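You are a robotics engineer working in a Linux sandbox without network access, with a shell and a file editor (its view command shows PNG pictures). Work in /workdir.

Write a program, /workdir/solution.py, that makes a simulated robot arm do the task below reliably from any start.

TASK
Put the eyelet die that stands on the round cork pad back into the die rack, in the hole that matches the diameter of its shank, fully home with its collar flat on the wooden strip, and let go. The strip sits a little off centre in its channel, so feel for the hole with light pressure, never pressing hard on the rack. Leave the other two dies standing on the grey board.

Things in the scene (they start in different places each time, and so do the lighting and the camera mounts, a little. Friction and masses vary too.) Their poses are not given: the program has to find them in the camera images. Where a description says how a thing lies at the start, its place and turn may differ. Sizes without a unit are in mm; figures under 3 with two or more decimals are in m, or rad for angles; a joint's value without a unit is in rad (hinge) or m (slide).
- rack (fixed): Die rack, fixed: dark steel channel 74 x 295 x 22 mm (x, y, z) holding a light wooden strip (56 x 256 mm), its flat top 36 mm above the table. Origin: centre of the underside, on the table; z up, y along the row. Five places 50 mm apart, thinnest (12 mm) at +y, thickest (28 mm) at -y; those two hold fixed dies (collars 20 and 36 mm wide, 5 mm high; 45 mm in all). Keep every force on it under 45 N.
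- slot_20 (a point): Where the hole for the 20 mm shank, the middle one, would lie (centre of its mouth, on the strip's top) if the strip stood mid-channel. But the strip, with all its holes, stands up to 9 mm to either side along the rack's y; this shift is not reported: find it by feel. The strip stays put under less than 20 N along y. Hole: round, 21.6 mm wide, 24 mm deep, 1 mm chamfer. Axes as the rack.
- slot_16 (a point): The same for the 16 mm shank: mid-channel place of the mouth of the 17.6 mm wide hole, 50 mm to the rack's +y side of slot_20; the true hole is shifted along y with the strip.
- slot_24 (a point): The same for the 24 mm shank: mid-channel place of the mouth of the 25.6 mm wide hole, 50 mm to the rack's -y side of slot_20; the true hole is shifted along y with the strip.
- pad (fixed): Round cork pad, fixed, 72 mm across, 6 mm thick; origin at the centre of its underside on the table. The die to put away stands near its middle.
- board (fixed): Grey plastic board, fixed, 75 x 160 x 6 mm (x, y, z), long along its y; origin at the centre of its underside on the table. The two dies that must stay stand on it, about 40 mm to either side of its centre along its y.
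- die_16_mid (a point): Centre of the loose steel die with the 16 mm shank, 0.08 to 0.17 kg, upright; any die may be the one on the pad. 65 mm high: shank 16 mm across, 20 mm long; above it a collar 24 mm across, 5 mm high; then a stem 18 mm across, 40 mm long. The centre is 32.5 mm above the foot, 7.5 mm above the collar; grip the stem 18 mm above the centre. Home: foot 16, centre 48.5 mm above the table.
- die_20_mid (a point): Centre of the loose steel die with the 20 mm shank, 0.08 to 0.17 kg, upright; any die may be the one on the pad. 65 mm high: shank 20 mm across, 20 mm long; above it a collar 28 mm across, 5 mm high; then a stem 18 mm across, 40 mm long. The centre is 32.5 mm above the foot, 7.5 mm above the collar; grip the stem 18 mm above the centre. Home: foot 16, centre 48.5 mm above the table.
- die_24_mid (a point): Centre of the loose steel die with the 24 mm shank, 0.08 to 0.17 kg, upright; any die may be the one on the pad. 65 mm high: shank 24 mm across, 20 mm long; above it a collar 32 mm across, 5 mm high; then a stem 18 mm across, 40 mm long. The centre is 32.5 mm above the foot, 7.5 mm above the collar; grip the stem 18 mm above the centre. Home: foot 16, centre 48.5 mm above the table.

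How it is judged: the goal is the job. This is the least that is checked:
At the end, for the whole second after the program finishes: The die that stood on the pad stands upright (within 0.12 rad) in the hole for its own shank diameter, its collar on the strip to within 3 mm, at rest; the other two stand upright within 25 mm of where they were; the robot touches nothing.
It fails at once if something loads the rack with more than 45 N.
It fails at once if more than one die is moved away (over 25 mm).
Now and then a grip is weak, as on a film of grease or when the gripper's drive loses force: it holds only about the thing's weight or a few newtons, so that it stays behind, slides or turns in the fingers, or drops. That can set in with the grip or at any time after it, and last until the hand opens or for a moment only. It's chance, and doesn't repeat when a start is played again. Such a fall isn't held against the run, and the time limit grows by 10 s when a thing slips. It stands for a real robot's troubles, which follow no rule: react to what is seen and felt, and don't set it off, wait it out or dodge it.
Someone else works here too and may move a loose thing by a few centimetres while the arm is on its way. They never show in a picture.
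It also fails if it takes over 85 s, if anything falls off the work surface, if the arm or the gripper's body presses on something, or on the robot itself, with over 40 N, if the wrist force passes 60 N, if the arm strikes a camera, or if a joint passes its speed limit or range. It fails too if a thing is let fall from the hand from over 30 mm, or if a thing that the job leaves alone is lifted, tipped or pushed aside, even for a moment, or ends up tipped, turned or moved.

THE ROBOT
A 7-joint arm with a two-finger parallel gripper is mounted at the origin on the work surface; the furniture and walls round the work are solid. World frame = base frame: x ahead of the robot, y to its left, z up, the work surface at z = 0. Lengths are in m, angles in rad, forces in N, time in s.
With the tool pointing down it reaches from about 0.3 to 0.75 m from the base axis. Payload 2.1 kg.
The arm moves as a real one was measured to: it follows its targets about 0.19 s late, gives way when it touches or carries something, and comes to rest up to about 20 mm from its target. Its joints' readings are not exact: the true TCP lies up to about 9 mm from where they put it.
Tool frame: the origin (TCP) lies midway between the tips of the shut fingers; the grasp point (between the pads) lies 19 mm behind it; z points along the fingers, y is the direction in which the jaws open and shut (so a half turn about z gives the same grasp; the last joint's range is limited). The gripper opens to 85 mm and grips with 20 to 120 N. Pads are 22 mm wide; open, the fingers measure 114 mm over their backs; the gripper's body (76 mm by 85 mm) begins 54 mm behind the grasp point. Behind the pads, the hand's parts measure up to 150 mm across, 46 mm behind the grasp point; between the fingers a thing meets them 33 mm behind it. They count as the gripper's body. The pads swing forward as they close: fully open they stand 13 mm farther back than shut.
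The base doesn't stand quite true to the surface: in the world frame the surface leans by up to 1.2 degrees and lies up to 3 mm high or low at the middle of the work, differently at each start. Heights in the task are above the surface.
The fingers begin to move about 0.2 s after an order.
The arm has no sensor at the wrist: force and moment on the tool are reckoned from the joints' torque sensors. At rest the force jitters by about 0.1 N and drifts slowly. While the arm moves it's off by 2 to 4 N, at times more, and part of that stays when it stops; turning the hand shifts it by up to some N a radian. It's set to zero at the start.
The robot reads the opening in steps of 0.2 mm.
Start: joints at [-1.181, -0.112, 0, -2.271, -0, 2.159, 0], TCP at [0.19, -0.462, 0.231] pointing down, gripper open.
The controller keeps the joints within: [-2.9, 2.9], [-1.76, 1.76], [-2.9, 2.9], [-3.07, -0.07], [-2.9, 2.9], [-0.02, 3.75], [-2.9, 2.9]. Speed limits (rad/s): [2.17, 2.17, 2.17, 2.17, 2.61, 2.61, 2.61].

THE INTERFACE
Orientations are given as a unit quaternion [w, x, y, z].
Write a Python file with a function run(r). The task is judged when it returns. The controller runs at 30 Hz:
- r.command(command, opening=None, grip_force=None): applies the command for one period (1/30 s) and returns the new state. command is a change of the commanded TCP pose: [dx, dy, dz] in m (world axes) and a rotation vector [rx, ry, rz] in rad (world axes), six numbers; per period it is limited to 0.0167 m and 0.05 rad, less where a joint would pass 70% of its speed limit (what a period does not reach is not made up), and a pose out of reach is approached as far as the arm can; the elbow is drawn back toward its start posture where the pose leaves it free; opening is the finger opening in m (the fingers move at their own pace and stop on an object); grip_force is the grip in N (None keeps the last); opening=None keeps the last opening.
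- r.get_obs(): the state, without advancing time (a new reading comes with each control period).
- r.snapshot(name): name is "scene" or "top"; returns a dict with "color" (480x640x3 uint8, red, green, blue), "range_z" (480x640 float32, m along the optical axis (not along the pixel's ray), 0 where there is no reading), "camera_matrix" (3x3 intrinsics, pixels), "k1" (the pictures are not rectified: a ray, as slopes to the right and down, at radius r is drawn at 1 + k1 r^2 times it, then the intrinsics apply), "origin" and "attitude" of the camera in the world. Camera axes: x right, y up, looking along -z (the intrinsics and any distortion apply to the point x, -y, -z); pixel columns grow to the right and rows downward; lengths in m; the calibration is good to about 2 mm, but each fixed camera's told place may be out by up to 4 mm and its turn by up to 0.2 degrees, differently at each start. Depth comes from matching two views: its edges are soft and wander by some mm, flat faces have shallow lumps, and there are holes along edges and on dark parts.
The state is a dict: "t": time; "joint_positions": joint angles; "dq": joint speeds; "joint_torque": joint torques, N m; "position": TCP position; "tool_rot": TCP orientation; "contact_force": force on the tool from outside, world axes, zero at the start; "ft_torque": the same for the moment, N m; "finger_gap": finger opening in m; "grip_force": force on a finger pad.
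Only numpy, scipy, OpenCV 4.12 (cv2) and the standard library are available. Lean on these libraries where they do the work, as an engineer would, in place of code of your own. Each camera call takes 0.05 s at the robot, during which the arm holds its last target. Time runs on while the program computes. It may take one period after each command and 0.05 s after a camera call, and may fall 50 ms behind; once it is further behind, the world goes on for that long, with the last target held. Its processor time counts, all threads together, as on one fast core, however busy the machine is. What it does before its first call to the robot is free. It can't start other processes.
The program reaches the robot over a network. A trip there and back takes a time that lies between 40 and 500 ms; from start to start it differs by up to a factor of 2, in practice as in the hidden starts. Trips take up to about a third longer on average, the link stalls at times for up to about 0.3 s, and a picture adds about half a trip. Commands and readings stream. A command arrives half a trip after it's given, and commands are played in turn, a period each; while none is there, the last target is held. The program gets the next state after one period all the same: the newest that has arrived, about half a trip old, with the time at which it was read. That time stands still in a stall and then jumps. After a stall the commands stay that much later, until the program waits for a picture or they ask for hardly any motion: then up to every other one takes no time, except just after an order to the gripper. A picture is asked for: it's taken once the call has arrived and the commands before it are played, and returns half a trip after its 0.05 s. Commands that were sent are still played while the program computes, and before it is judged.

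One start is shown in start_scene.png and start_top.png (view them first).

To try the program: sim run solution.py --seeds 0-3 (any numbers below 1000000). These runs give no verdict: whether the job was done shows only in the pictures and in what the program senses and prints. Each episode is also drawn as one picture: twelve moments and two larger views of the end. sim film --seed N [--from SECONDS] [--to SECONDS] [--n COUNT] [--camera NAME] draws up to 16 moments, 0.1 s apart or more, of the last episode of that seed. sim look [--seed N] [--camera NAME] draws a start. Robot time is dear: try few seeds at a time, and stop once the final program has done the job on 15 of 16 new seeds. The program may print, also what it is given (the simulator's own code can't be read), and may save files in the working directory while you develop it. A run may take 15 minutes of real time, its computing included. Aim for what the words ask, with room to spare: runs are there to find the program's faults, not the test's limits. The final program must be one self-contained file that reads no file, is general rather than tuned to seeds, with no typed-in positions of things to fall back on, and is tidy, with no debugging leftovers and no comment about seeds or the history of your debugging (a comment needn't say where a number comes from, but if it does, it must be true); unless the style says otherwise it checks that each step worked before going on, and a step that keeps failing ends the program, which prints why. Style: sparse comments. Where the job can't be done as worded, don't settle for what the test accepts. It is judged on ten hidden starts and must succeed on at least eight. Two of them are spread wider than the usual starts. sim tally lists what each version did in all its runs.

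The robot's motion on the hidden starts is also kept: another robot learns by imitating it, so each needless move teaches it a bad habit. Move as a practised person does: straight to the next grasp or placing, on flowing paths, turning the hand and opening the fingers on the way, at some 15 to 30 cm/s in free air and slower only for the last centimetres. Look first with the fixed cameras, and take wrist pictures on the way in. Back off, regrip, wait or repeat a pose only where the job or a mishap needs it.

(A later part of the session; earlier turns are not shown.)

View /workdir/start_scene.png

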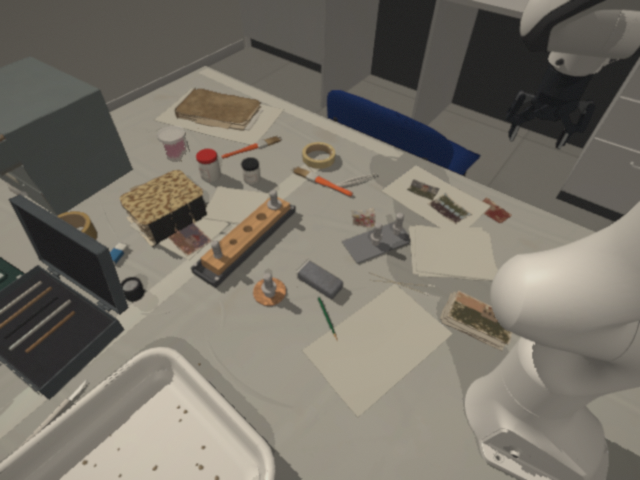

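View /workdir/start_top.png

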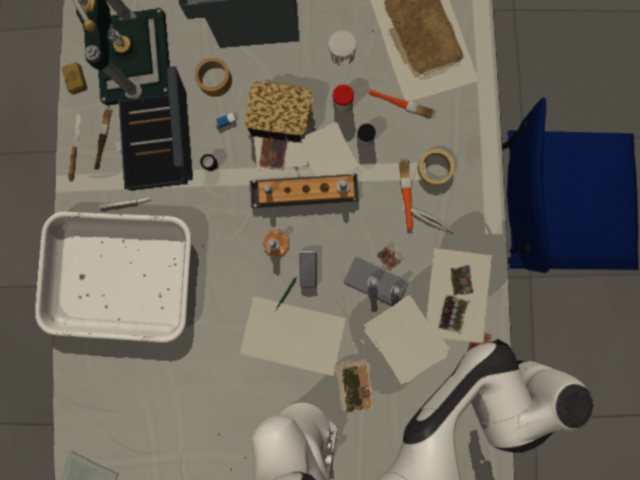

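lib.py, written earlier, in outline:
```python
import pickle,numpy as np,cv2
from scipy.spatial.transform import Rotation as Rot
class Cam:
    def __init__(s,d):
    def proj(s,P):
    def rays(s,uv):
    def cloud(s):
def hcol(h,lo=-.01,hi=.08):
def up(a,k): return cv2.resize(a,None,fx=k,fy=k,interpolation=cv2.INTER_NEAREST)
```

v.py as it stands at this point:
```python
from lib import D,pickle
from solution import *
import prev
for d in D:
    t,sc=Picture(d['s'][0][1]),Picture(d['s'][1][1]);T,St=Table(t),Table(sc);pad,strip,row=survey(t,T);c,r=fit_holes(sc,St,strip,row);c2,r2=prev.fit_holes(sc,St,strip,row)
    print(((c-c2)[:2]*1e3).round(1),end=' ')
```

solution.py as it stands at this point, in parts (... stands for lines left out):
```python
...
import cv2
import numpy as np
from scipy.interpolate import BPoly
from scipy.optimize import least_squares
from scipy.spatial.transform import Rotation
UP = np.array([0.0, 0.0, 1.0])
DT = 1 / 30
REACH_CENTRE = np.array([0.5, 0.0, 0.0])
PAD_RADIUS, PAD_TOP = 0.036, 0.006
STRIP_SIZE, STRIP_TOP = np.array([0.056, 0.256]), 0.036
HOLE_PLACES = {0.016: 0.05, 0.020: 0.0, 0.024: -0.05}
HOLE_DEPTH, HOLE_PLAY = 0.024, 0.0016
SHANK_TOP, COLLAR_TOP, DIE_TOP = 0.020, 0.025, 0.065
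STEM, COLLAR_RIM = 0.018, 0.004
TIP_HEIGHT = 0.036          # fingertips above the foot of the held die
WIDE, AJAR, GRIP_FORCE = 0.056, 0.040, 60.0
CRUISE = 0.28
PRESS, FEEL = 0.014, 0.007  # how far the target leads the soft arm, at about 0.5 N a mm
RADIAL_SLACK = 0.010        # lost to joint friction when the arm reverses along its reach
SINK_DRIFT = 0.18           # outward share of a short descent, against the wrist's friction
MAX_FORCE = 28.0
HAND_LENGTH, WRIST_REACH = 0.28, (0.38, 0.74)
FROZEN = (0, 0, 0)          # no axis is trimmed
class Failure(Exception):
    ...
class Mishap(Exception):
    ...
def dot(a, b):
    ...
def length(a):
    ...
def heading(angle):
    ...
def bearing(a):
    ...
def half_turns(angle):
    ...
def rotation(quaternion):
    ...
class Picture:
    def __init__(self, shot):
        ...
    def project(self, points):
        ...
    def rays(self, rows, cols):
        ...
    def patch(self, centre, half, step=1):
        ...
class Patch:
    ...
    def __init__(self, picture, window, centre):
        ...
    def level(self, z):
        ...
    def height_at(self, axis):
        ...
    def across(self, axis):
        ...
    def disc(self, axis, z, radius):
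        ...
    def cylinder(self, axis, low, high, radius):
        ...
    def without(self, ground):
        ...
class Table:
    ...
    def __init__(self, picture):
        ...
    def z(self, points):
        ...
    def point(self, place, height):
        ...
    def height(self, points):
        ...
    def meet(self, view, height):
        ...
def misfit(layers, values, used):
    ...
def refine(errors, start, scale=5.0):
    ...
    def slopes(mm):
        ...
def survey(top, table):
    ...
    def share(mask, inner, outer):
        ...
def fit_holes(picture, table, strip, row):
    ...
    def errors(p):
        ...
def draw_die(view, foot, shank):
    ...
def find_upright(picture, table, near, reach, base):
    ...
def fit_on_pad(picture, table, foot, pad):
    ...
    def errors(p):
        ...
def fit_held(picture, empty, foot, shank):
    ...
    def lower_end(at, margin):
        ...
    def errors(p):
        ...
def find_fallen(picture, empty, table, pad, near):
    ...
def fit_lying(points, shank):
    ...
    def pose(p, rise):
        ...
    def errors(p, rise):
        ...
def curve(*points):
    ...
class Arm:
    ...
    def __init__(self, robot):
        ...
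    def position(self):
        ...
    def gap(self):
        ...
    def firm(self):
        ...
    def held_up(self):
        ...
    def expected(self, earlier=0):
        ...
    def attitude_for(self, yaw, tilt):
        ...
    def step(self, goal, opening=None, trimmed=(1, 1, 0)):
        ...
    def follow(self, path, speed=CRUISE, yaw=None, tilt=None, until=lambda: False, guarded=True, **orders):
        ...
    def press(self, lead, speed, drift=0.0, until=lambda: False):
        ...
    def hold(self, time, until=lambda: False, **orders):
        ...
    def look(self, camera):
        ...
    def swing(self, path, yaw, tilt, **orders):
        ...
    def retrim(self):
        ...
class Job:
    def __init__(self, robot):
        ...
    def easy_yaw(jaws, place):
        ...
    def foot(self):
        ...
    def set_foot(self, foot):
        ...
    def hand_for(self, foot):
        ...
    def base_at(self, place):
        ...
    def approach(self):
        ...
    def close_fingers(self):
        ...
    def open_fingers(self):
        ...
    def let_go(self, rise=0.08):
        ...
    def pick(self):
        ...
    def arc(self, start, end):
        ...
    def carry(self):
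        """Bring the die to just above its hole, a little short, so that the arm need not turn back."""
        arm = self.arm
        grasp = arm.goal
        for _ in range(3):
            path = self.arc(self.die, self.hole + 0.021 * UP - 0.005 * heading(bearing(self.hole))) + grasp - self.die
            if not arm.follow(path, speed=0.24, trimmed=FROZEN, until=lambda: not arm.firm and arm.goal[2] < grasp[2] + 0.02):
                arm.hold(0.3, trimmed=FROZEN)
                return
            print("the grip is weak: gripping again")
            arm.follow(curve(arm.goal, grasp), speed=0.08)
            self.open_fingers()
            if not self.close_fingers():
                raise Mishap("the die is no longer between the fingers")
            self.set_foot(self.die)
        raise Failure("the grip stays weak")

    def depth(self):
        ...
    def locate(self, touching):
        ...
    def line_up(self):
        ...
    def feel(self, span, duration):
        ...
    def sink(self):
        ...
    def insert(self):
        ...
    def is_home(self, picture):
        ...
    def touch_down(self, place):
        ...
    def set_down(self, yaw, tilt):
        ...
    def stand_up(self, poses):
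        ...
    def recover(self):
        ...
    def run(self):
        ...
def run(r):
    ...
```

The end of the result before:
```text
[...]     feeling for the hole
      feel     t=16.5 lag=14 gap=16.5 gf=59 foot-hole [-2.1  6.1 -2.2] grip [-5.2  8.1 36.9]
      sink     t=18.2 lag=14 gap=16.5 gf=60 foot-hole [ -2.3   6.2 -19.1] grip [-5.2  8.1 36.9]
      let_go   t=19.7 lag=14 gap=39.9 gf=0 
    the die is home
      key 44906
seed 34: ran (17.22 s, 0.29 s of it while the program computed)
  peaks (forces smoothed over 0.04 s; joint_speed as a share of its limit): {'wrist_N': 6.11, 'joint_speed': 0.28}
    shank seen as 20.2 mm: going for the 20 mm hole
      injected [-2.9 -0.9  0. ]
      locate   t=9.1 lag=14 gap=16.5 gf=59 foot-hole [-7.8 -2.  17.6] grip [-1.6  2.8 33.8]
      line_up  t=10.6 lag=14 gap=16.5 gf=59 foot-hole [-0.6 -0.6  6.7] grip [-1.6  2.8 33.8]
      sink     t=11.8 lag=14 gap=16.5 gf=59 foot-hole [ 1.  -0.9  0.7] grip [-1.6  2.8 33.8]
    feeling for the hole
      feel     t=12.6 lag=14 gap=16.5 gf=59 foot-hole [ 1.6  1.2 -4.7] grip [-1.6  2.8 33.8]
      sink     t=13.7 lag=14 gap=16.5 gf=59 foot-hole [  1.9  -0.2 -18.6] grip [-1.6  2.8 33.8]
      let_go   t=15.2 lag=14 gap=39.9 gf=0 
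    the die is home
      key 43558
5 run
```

```bash
cd /workdir; cat > v.py <<'E'
from lib import up,pickle
from solution import *
ims=[]
for f in (37473,36952,40815):
    e=pickle.load(open(f'data/r_{f}.pkl','rb'));em=Picture(e['shots'][1][1]);L=e['log'];last=dict(e['marks'])
    hole=e['hole']-(0.003+0.001*(f%4))*heading(f*1.7)
    oh=L[last['sink']-1][1];Rq=lambda o:rotation(o['tool_rot'])
    g=Rq(oh).inv().apply(hole-.02*UP-oh['position'])
    for k in (3,4,5):
        n,sh,o=e['shots'][k];foot=o['position']+Rq(o).apply(g);p=Picture(sh);seen=fit_held(p,em,foot,e['shank'])
        print(f,k,((seen-foot)*1e3).round(1),((foot-hole)*1e3).round(1),np.abs(o['dq']).max().round(3))
        u,vv=p.project(foot).round().astype(int);im=up(np.clip(p.color[vv-24:vv+14,u-19:u+19,::-1]*1.6,0,255).astype('u1'),12).copy()
        for P,col in((seen,(0,255,0)),(foot,(0,0,255))):
            for an in np.arange(0,6.28,.3):
                q=(p.project(P+e['shank']/2*heading(an))-[u-19,vv-24]+.5)*12;cv2.circle(im,tuple(int(x) for x in q),2,col,-1)
        ims.append(im)
cv2.imwrite('pics/z.png',np.vstack([np.hstack(ims[i:i+3]) for i in range(0,9,3)]))
E
python3 v.py
```

View /workdir/pics/z.png

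```text
37473 3 [5.4 1.  0. ] [-8.2 -7.5 16.5] 0.006
37473 4 [7.6 1.4 0. ] [-5.3 -6.7  0. ] 0.002
37473 5 [ 7.8  1.5 -0. ] [-8.7 -5.4  0. ] 0.004
36952 3 [ 7.2 -0.8 -0. ] [-4.8 -1.6 15.7] 0.003
36952 4 [ 8.3 -2.7  0. ] [-7.3 -3.3 -0.2] 0.002
36952 5 [ 6.1  1.  -0. ] [-9.9  0.3 -0.3] 0.003
40815 3 [ 6.9 -3.9  0. ] [-4.6  5.1 16. ] 0.002
40815 4 [ 9.2 -4.9 -0. ] [-2.   3.8 -1.8] 0.003
40815 5 [ 9.  -4.2 -0. ] [-4.5  8.6 -1.8] 0.002
```

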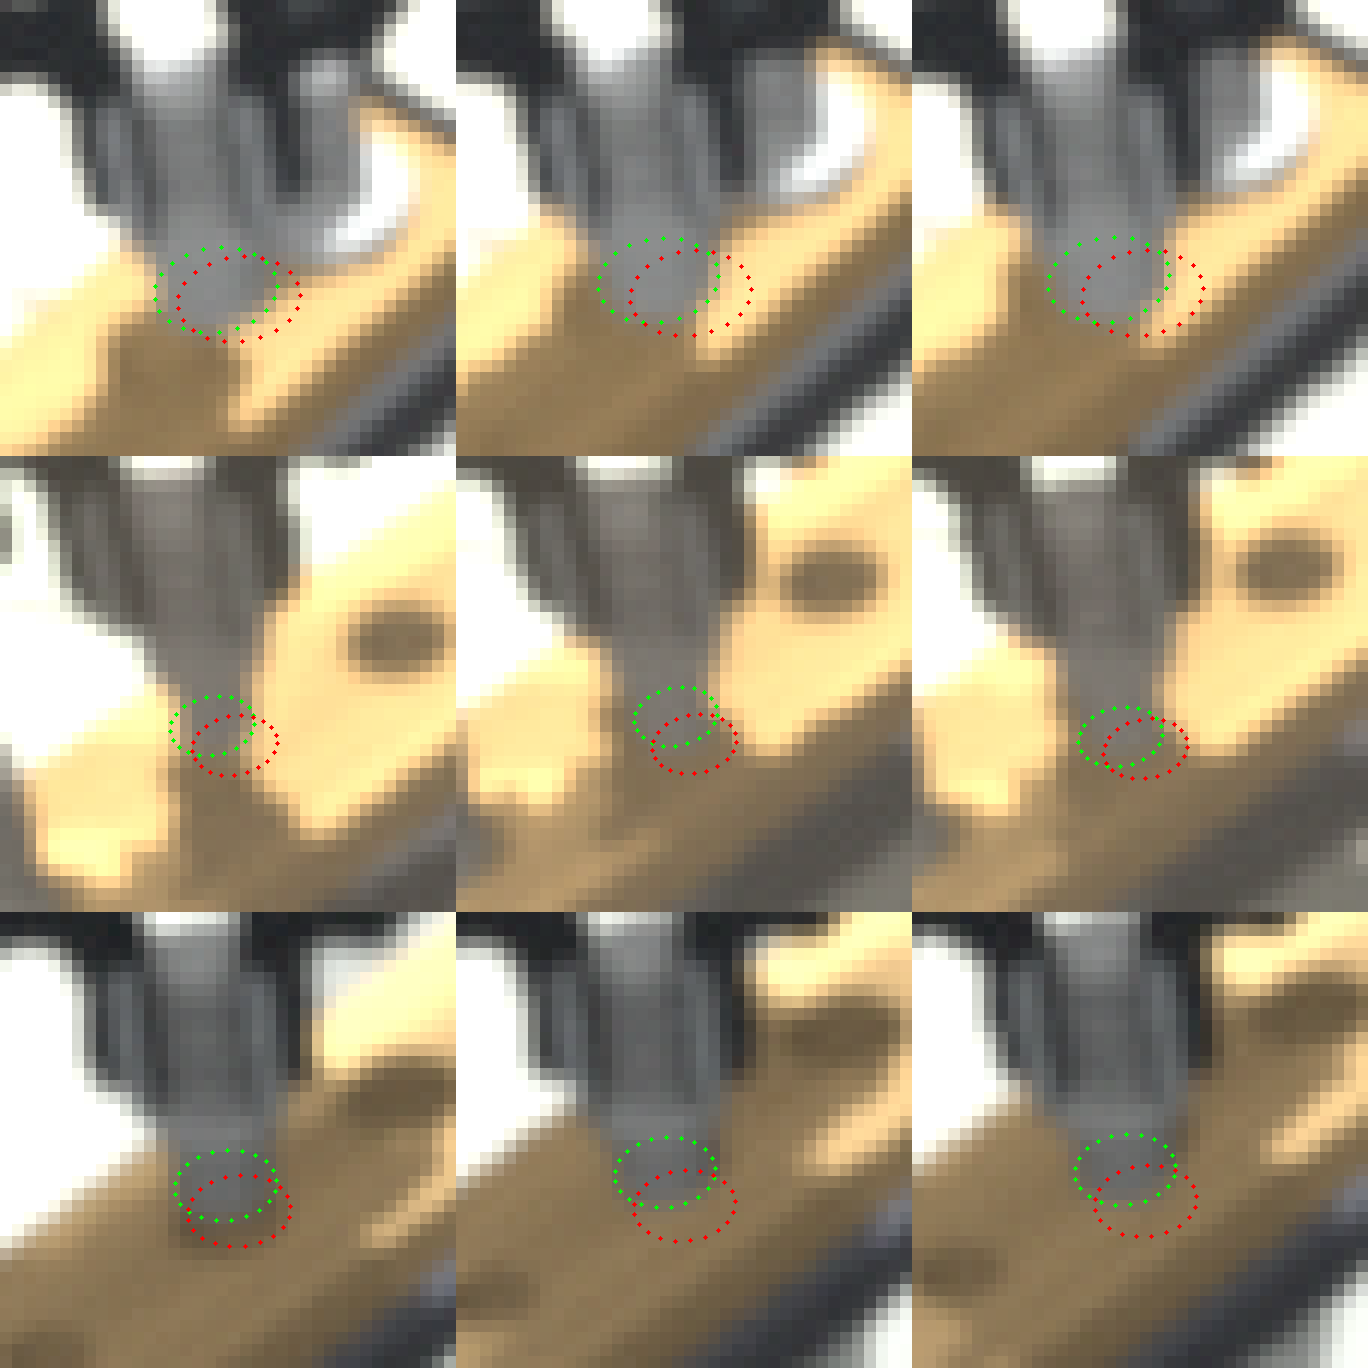

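```bash
cd /workdir; cat edh.py > ed.py; cat >> ed.py <<'E'
between("        grasp = arm.goal\n        for _ in range(3)","                arm.hold(0.3",'''        grasp = arm.goal
        hover = self.hole + 0.021 * UP - 0.005 * heading(bearing(self.hole))
        path = self.arc(self.die, hover) + grasp - self.die

        def weak_at_lift():
            return not arm.firm and arm.goal[2] < grasp[2] + 0.02

        for _ in range(3):
            if not arm.follow(path, speed=0.24, trimmed=FROZEN, until=weak_at_lift):
''')
open('solution.py','w').write(s)
E
python3 ed.py; sed -n '1,35p;/^class Arm/,/^# ---.*the job/p' solution.py; sim run solution.py --seeds 100-107 | grep -v 'printed'
```

```text
"""Put the eyelet die from the cork pad into its hole in the die rack.

Places are kept as the scene camera sees them. The held die and its hole are
measured by that same camera, so its errors and the arm's cancel out.
"""
import cv2
import numpy as np
from scipy.interpolate import BPoly
from scipy.optimize import least_squares
from scipy.spatial.transform import Rotation

UP = np.array([0.0, 0.0, 1.0])
DT = 1 / 30
REACH_CENTRE = np.array([0.5, 0.0, 0.0])

PAD_RADIUS, PAD_TOP = 0.036, 0.006
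STRIP_SIZE, STRIP_TOP = np.array([0.056, 0.256]), 0.036
HOLE_PLACES = {0.016: 0.05, 0.020: 0.0, 0.024: -0.05}
HOLE_DEPTH, HOLE_PLAY = 0.024, 0.0016
SHANK_TOP, COLLAR_TOP, DIE_TOP = 0.020, 0.025, 0.065
STEM, COLLAR_RIM = 0.018, 0.004

TIP_HEIGHT = 0.036          # fingertips above the foot of the held die
WIDE, AJAR, GRIP_FORCE = 0.056, 0.040, 60.0
CRUISE = 0.28
PRESS, FEEL = 0.014, 0.007  # how far the target leads the soft arm, at about 0.5 N a mm
RADIAL_SLACK = 0.010        # lost to joint friction when the arm reverses along its reach
SINK_DRIFT = 0.18           # outward share of a short descent, against the wrist's friction
MAX_FORCE = 28.0
HAND_LENGTH, WRIST_REACH = 0.28, (0.38, 0.74)
FROZEN = (0, 0, 0)          # no axis is trimmed


class Failure(Exception):
    """The job cannot go on."""
class Arm:
    """Streams targets to the soft, late arm and trims its standing error."""

    def __init__(self, robot):
        self.robot, self.state = robot, robot.get_obs()
        self.goal, self.trim = self.position.copy(), np.zeros(3)
        self.sent, self.lag, self.lags = [self.goal] * 60, 14, []
        self.attitude = rotation(self.state["tool_rot"])
        self.yaw, self.tilt, self.lean = bearing(self.attitude.apply([0, -1, 0])), 0.0, Rotation.identity()
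        self.holding = self.slackened = False

    @property
    def position(self):
        return np.asarray(self.state["position"], float)

    @property
    def gap(self):
        return self.state["finger_gap"]

    @property
    def firm(self):
        return self.state["grip_force"] > 0.7 * GRIP_FORCE

    @property
    def held_up(self):
        return self.position[2] - (self.expected() - self.trim)[2]

    def expected(self, earlier=0):
        """Where the targets sent so far would have put a perfect arm."""
        index = len(self.sent) - self.lag - earlier
        return np.mean(self.sent[index - 3:index + 3], 0)

    def attitude_for(self, yaw, tilt):
        """The hand pointing at the table, its jaws along yaw, tilted about them."""
        return self.lean * Rotation.from_euler("ZY", [yaw + np.pi / 2, np.pi + tilt])

    def step(self, goal, opening=None, trimmed=(1, 1, 0)):
        self.goal = np.array(goal)
        move = self.goal + self.trim - self.sent[-1]
        move *= min(1.0, 0.015 / (np.linalg.norm(move) + 1e-12))
        turn = (self.attitude_for(self.yaw, self.tilt) * self.attitude.inv()).as_rotvec()
        turn *= min(1.0, 0.04 / (np.linalg.norm(turn) + 1e-12))
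        self.sent.append(self.sent[-1] + move)
        self.attitude = Rotation.from_rotvec(turn) * self.attitude
        time = self.state["t"]
        self.state = self.robot.command(np.r_[move, turn], opening=opening, grip_force=GRIP_FORCE)
        if self.state["t"] > time:
            velocity = (self.expected() - self.expected(1)) / DT
            speed = np.array([length(velocity), length(velocity), abs(velocity[2])])
            weight = 0.15 * np.array(trimmed) / (1 + (speed / 0.015) ** 2)
            self.trim += weight * (np.clip(self.expected() - self.position, -0.018, 0.018) - self.trim)
        self.slackened = self.holding and (self.slackened or not self.firm)
        if self.holding and self.gap < STEM / 2:
            raise Mishap("the die slipped out of the fingers")

    def follow(self, path, speed=CRUISE, yaw=None, tilt=None, until=lambda: False, guarded=True, **orders):
        """Run along a path with a soft start and stop, turning the hand on the way."""
        distance = np.r_[0.0, np.cumsum(np.linalg.norm(np.diff(path, axis=0), axis=1))]
        start = np.array([self.yaw, self.tilt])
        turn = np.array([self.yaw if yaw is None else yaw, self.tilt if tilt is None else tilt]) - start
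        time = max(distance[-1] / speed, np.linalg.norm(turn * [1, 2]) / 0.9, 0.2)
        ramp = np.hanning(int(min(time, 0.8) / DT) + 2)[1:-1]
        progress = np.cumsum(np.convolve(np.ones(int(time / DT) + 1), ramp))
        for share in progress / progress[-1]:
            self.yaw, self.tilt = start + share * turn
            self.step([np.interp(share * distance[-1], distance, axis) for axis in path.T], **orders)
            if guarded and np.linalg.norm(self.state["contact_force"]) > MAX_FORCE:
                raise Mishap("the hand ran into something")
            if until():
                return True
            if np.linalg.norm(self.expected() - self.expected(1)) > 0.2 * DT:
                self.lags.append(40 - np.linalg.norm(self.sent[-40:] - self.position, axis=1).argmin())
        if len(self.lags) > 15:
            self.lag = int(np.clip(np.percentile(self.lags, 15), 5, 30))
        return False

    def press(self, lead, speed, drift=0.0, until=lambda: False):
        """Go down with a bounded lead, and so a bounded force, until something stops the hand."""
        heights = []
        for _ in range(round(6 / DT)):
            heights.append(min(self.goal[2], max(self.goal[2] - speed * DT, self.position[2] - lead)))
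            self.step(self.goal + (self.goal[2] - heights[-1]) * (drift * heading(bearing(self.goal)) - UP), trimmed=FROZEN)
            if until() or (len(heights) > self.lag and heights[-self.lag - 1] - heights[-1] < 0.0006):
                return

    def hold(self, time, until=lambda: False, **orders):
        for _ in range(round(time / DT)):
            self.step(self.goal, **orders)
            if until():
                return True
        return False

    def look(self, camera):
        picture = Picture(self.robot.snapshot(camera))
        self.state = self.robot.get_obs()
        self.sent += self.sent[-1:] * max(self.lag - 4, 0)
        return picture

    def swing(self, path, yaw, tilt, **orders):
        """A wide turn of the hand in free air; what the joints' speed limits cut off is made up afterwards."""
        self.follow(path, yaw=yaw, tilt=tilt, **orders)
        self.hold(self.lag * DT + 0.2, trimmed=FROZEN)
        goal, attitude = self.goal, rotation(self.state["tool_rot"])
        if np.linalg.norm(self.position - goal) > 0.015 or (attitude * self.attitude.inv()).magnitude() > 0.05:
            self.sent, self.attitude = [self.position] * 60, attitude
            self.retrim()
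            self.follow(curve(self.goal, goal), speed=0.1, trimmed=FROZEN)
            self.hold(self.lag * DT + 0.2, trimmed=FROZEN)
            if np.linalg.norm(self.position - goal) > 0.025:
                raise Failure("the arm cannot reach the pose it needs")

    def retrim(self):
        """Take the error the arm has come to rest with as its trim."""
        self.goal, self.trim = self.position, self.sent[-1] - self.position


# ---------------------------------------------------------------- the job
seed 100: ran (18.36 s, 0.13 s of it while the program computed)
  peaks (forces smoothed over 0.04 s; joint_speed as a share of its limit): {'wrist_N': 5.44, 'joint_speed': 0.31}
    shank seen as 16.2 mm: going for the 16 mm hole
    the grip is weak: gripping again
    the die is home
seed 101: ran (17.71 s, 0.23 s of it while the program computed)
  peaks (forces smoothed over 0.04 s; joint_speed as a share of its limit): {'wrist_N': 6.36, 'joint_speed': 0.31}
    shank seen as 19.9 mm: going for the 20 mm hole
    the grip is weak: gripping again
    the die is home
seed 102: ran (16.74 s, 0.23 s of it while the program computed)
  peaks (forces smoothed over 0.04 s; joint_speed as a share of its limit): {'wrist_N': 9.61, 'joint_speed': 0.32}
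    shank seen as 24.7 mm: going for the 24 mm hole
    the die is home
seed 103: ran (16.72 s, 0.17 s of it while the program computed)
  peaks (forces smoothed over 0.04 s; joint_speed as a share of its limit): {'wrist_N': 5.84, 'joint_speed': 0.28}
    shank seen as 24.4 mm: going for the 24 mm hole
    the die is home
seed 104: ran (22.49 s, 0.18 s of it while the program computed)
  peaks (forces smoothed over 0.04 s; joint_speed as a share of its limit): {'wrist_N': 8.68, 'joint_speed': 0.3}
    shank seen as 15.6 mm: going for the 16 mm hole
    feeling for the hole
    the die is home
seed 105: ran (16.87 s, 0.23 s of it while the program computed)
  peaks (forces smoothed over 0.04 s; joint_speed as a share of its limit): {'wrist_N': 5.91, 'joint_speed': 0.32}
    shank seen as 20.4 mm: going for the 20 mm hole
    the die is home
seed 106: ran (16.39 s, 0.15 s of it while the program computed)
  peaks (forces smoothed over 0.04 s; joint_speed as a share of its limit): {'wrist_N': 4.97, 'joint_speed': 0.37}
    shank seen as 20.1 mm: going for the 20 mm hole
    the die is home
seed 107: ran (18.27 s, 0.18 s of it while the program computed)
  peaks (forces smoothed over 0.04 s; joint_speed as a share of its limit): {'wrist_N': 7.32, 'joint_speed': 0.31}
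    shank seen as 24.3 mm: going for the 24 mm hole
    the grip is weak: gripping again
    the die is home
seed 100 drawn, picture: /workdir/pics/film_61_100.png
seed 101 drawn, picture: /workdir/pics/film_61_101.png
seed 102 drawn, picture: /workdir/pics/film_61_102.png
seed 103 drawn, picture: /workdir/pics/film_61_103.png
seed 104 drawn, picture: /workdir/pics/film_61_104.png
seed 105 drawn, picture: /workdir/pics/film_61_105.png
seed 106 drawn, picture: /workdir/pics/film_61_106.png
seed 107 drawn, picture: /workdir/pics/film_61_107.png
8 run
```

```bash
cd /workdir; sim run solution.py --seeds 108-115 | grep -v 'printed\|drawn'; python3 - <<'E'
from lib import *
import glob
for f in sorted(glob.glob('data/r_*.pkl')):
    e=pickle.load(open(f,'rb'));k=[m[1] for m in e['marks'] if m[0]=='pick'][-1]
    g=[round(l[1]['grip_force']) for l in e['log'][k:k+24:2]]
    if min(g)<55: print(f,g)
E
sim tally | tail -2
python3 - <<'E'
import cv2,glob
fs=[sorted(glob.glob(f'/workdir/pics/film_*_{s}.png'))[-1] for s in range(100,116)]
ims=[cv2.imread(f)[675+90:675+390,600+110:600+510] for f in fs]
import numpy as np
cv2.imwrite('/workdir/pics/z.png',np.vstack([np.hstack([cv2.resize(i,None,fx=1.2,fy=1.2) for i in ims[k:k+4]]) for k in range(0,16,4)]))
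E
```

View /workdir/pics/z.png

```text
seed 108: ran (15.22 s, 0.18 s of it while the program computed)
  peaks (forces smoothed over 0.04 s; joint_speed as a share of its limit): {'wrist_N': 6.71, 'joint_speed': 0.26}
    shank seen as 25.2 mm: going for the 24 mm hole
    the die is home
seed 109: ran (15.21 s, 0.23 s of it while the program computed)
  peaks (forces smoothed over 0.04 s; joint_speed as a share of its limit): {'wrist_N': 5.88, 'joint_speed': 0.31}
    shank seen as 20.1 mm: going for the 20 mm hole
    the die is home
seed 110: ran (19.96 s, 0.19 s of it while the program computed)
  peaks (forces smoothed over 0.04 s; joint_speed as a share of its limit): {'wrist_N': 5.9, 'joint_speed': 0.27}
    shank seen as 24.3 mm: going for the 24 mm hole
    feeling for the hole
    the die is home
seed 111: ran (16.59 s, 0.12 s of it while the program computed)
  peaks (forces smoothed over 0.04 s; joint_speed as a share of its limit): {'wrist_N': 5.72, 'joint_speed': 0.31}
    shank seen as 24.3 mm: going for the 24 mm hole
    the die is home
seed 112: ran (18.85 s, 0.2 s of it while the program computed)
  peaks (forces smoothed over 0.04 s; joint_speed as a share of its limit): {'wrist_N': 5.97, 'joint_speed': 0.33}
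    shank seen as 20.8 mm: going for the 20 mm hole
    feeling for the hole
    the die is home
seed 113: ran (16.69 s, 0.16 s of it while the program computed)
  peaks (forces smoothed over 0.04 s; joint_speed as a share of its limit): {'wrist_N': 10.3, 'joint_speed': 0.3}
    shank seen as 24.4 mm: going for the 24 mm hole
    the die is home
seed 114: ran (14.96 s, 0.24 s of it while the program computed)
  peaks (forces smoothed over 0.04 s; joint_speed as a share of its limit): {'wrist_N': 12.05, 'joint_speed': 0.28}
    shank seen as 20.1 mm: going for the 20 mm hole
    the die is home
seed 115: ran (14.92 s, 0.19 s of it while the program computed)
  peaks (forces smoothed over 0.04 s; joint_speed as a share of its limit): {'wrist_N': 7.26, 'joint_speed': 0.3}
    shank seen as 17.2 mm: going for the 16 mm hole
    the die is home
8 run
data/r_39485.pkl [59, 59, 59, 44, 39, 39, 39, 39, 39, 39, 39, 39]
data/r_40936.pkl [58, 59, 23, 21, 21, 21, 21, 21, 21, 21, 21, 21]
version 9, x.py: 5 runs, on seeds 30-34; peak wrist force 12 N, highest fall 0 mm, largest shift of a thing to be left alone 0 mm
version 10, solution.py as it stands: 16 runs, on seeds 100-115; peak wrist force 12 N, highest fall 0 mm, largest shift of a thing to be left alone 0 mm
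```

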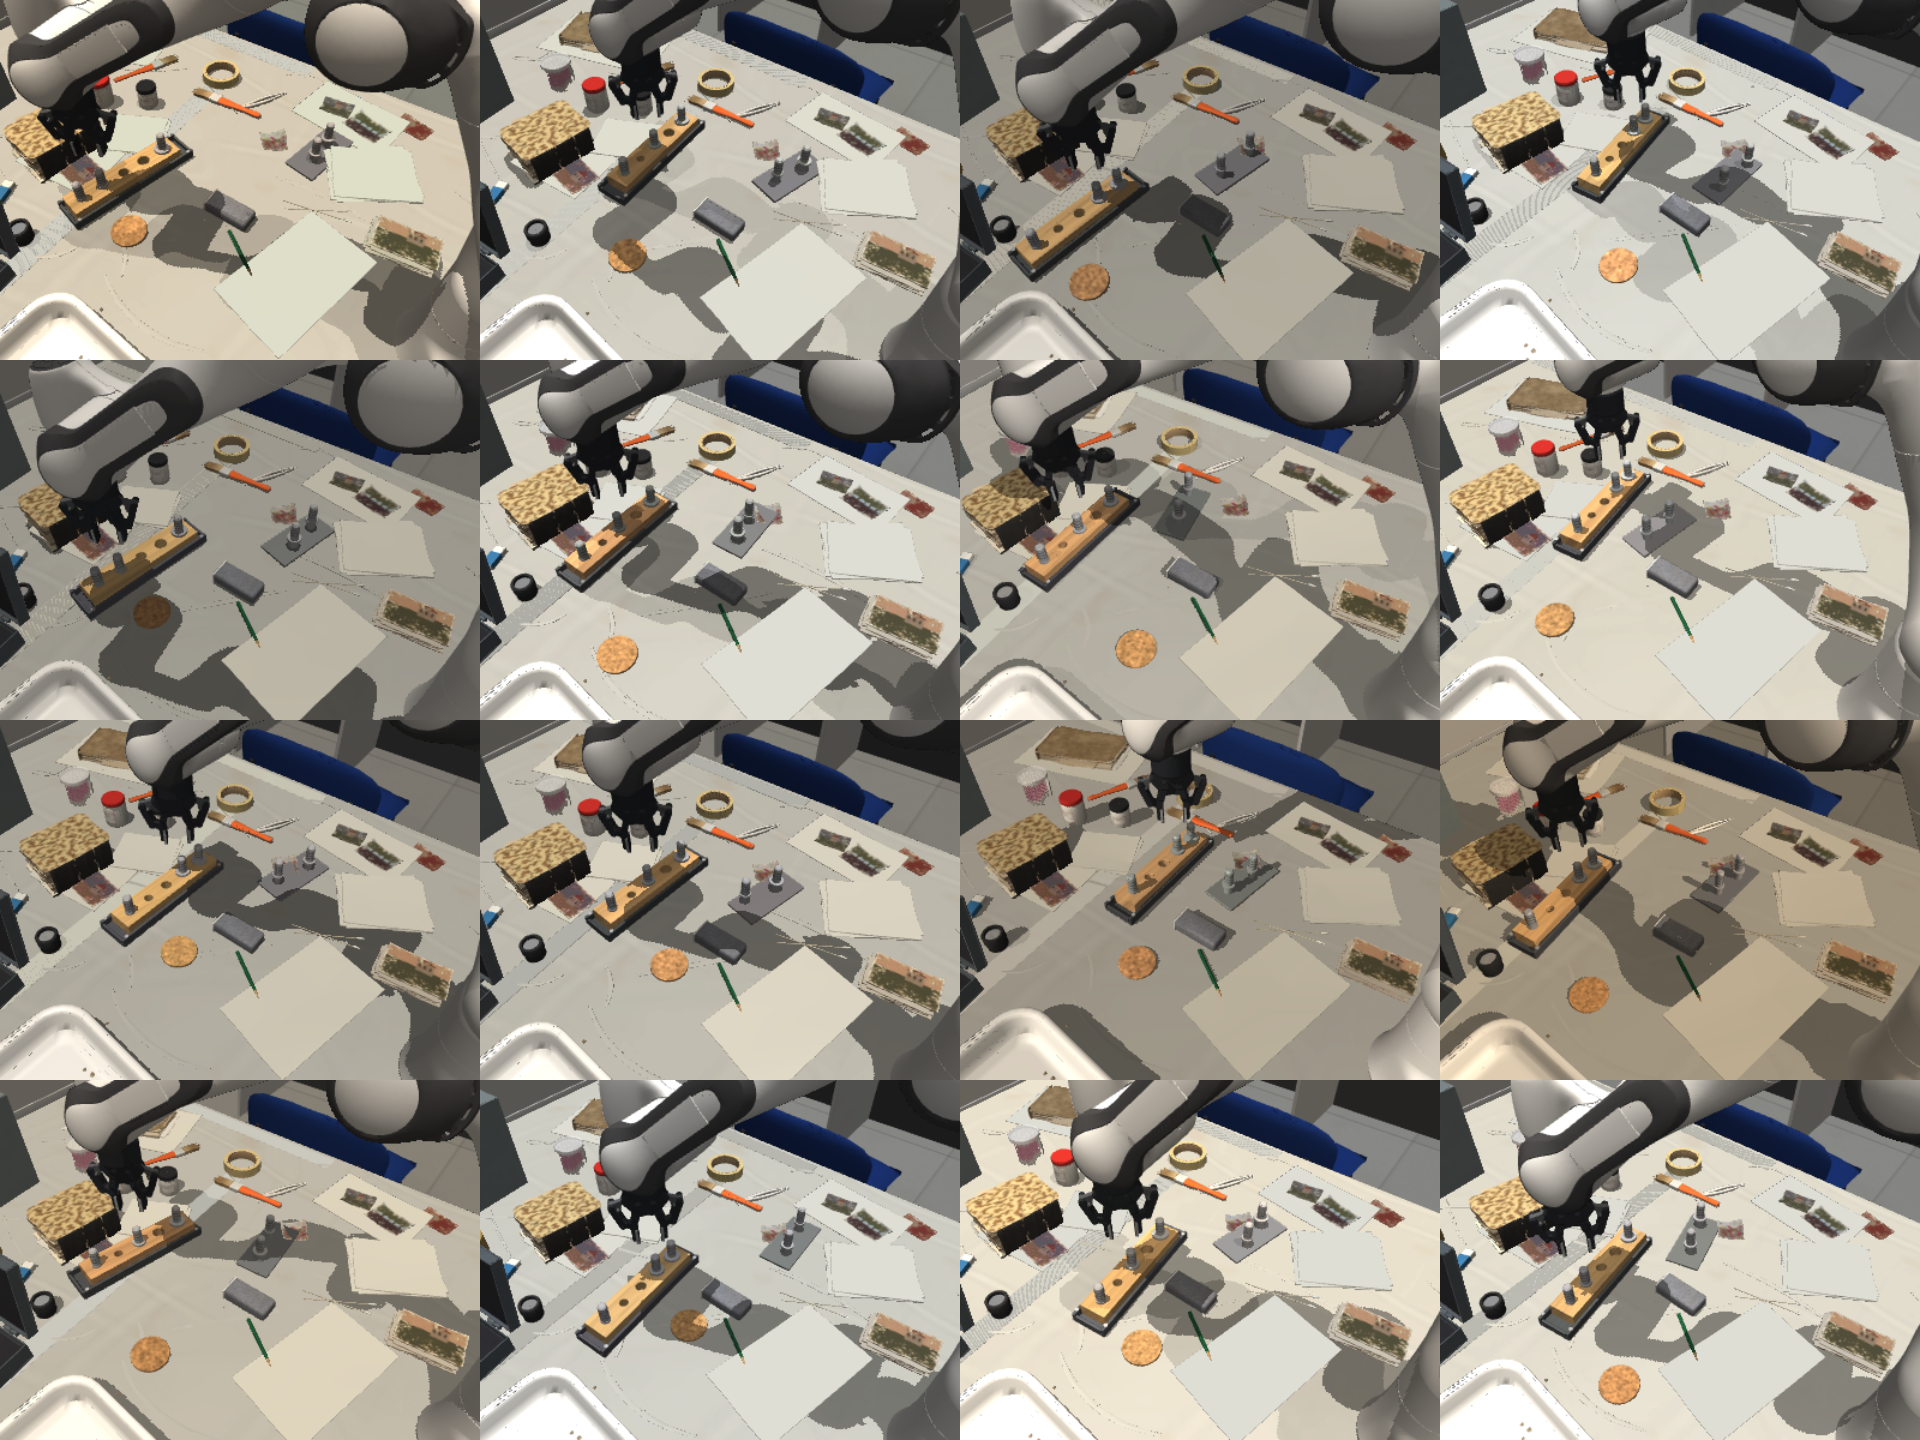

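```bash
cd /workdir; rm -rf data __pycache__ pads.npy; ls *.py | grep -v '^solution.py$' | xargs rm; ls; grep -n 'print\|#' solution.py; sim tally | tail -1
```

```text
pics
solution.py
start_scene.png
start_top.png
23:TIP_HEIGHT = 0.036          # fingertips above the foot of the held die
26:PRESS, FEEL = 0.014, 0.007  # how far the target leads the soft arm, at about 0.5 N a mm
27:RADIAL_SLACK = 0.010        # lost to joint friction when the arm reverses along its reach
28:SINK_DRIFT = 0.18           # outward share of a short descent, against the wrist's friction
31:FROZEN = (0, 0, 0)          # no axis is trimmed
67:# ---------------------------------------------------------------- seeing
237:        print("the holes do not show clearly: going by the fixed dies")
368:# ---------------------------------------------------------------- moving
490:# ---------------------------------------------------------------- the job
509:        self.to_arm = 0.4 * (from_top - self.die)  # for grasping, both cameras have a say
513:        print(f"shank seen as {width * 1e3:.1f} mm: going for the {self.shank * 1e3:.0f} mm hole")
515:        # The jaws lie across the camera's view, but clear of the fixed dies in the row.
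558:                print(f"the die has moved {length(foot - self.die) * 1e3:.0f} mm")
625:            print("the grip is weak: gripping again")
645:            print("the held die is not to be seen: going by feel")
715:        print("feeling for the hole")
716:        # A stop at an unexpected height, not just in the chamfer, corrects the place on the line of sight.
800:            print("the die has fallen over: standing it up")
820:                print(reason)
827:        print("the die is home")
829:        print("stopped:", reason)
version 10, solution.py as it stands: 16 runs, on seeds 100-115; peak wrist force 12 N, highest fall 0 mm, largest shift of a thing to be left alone 0 mm
```

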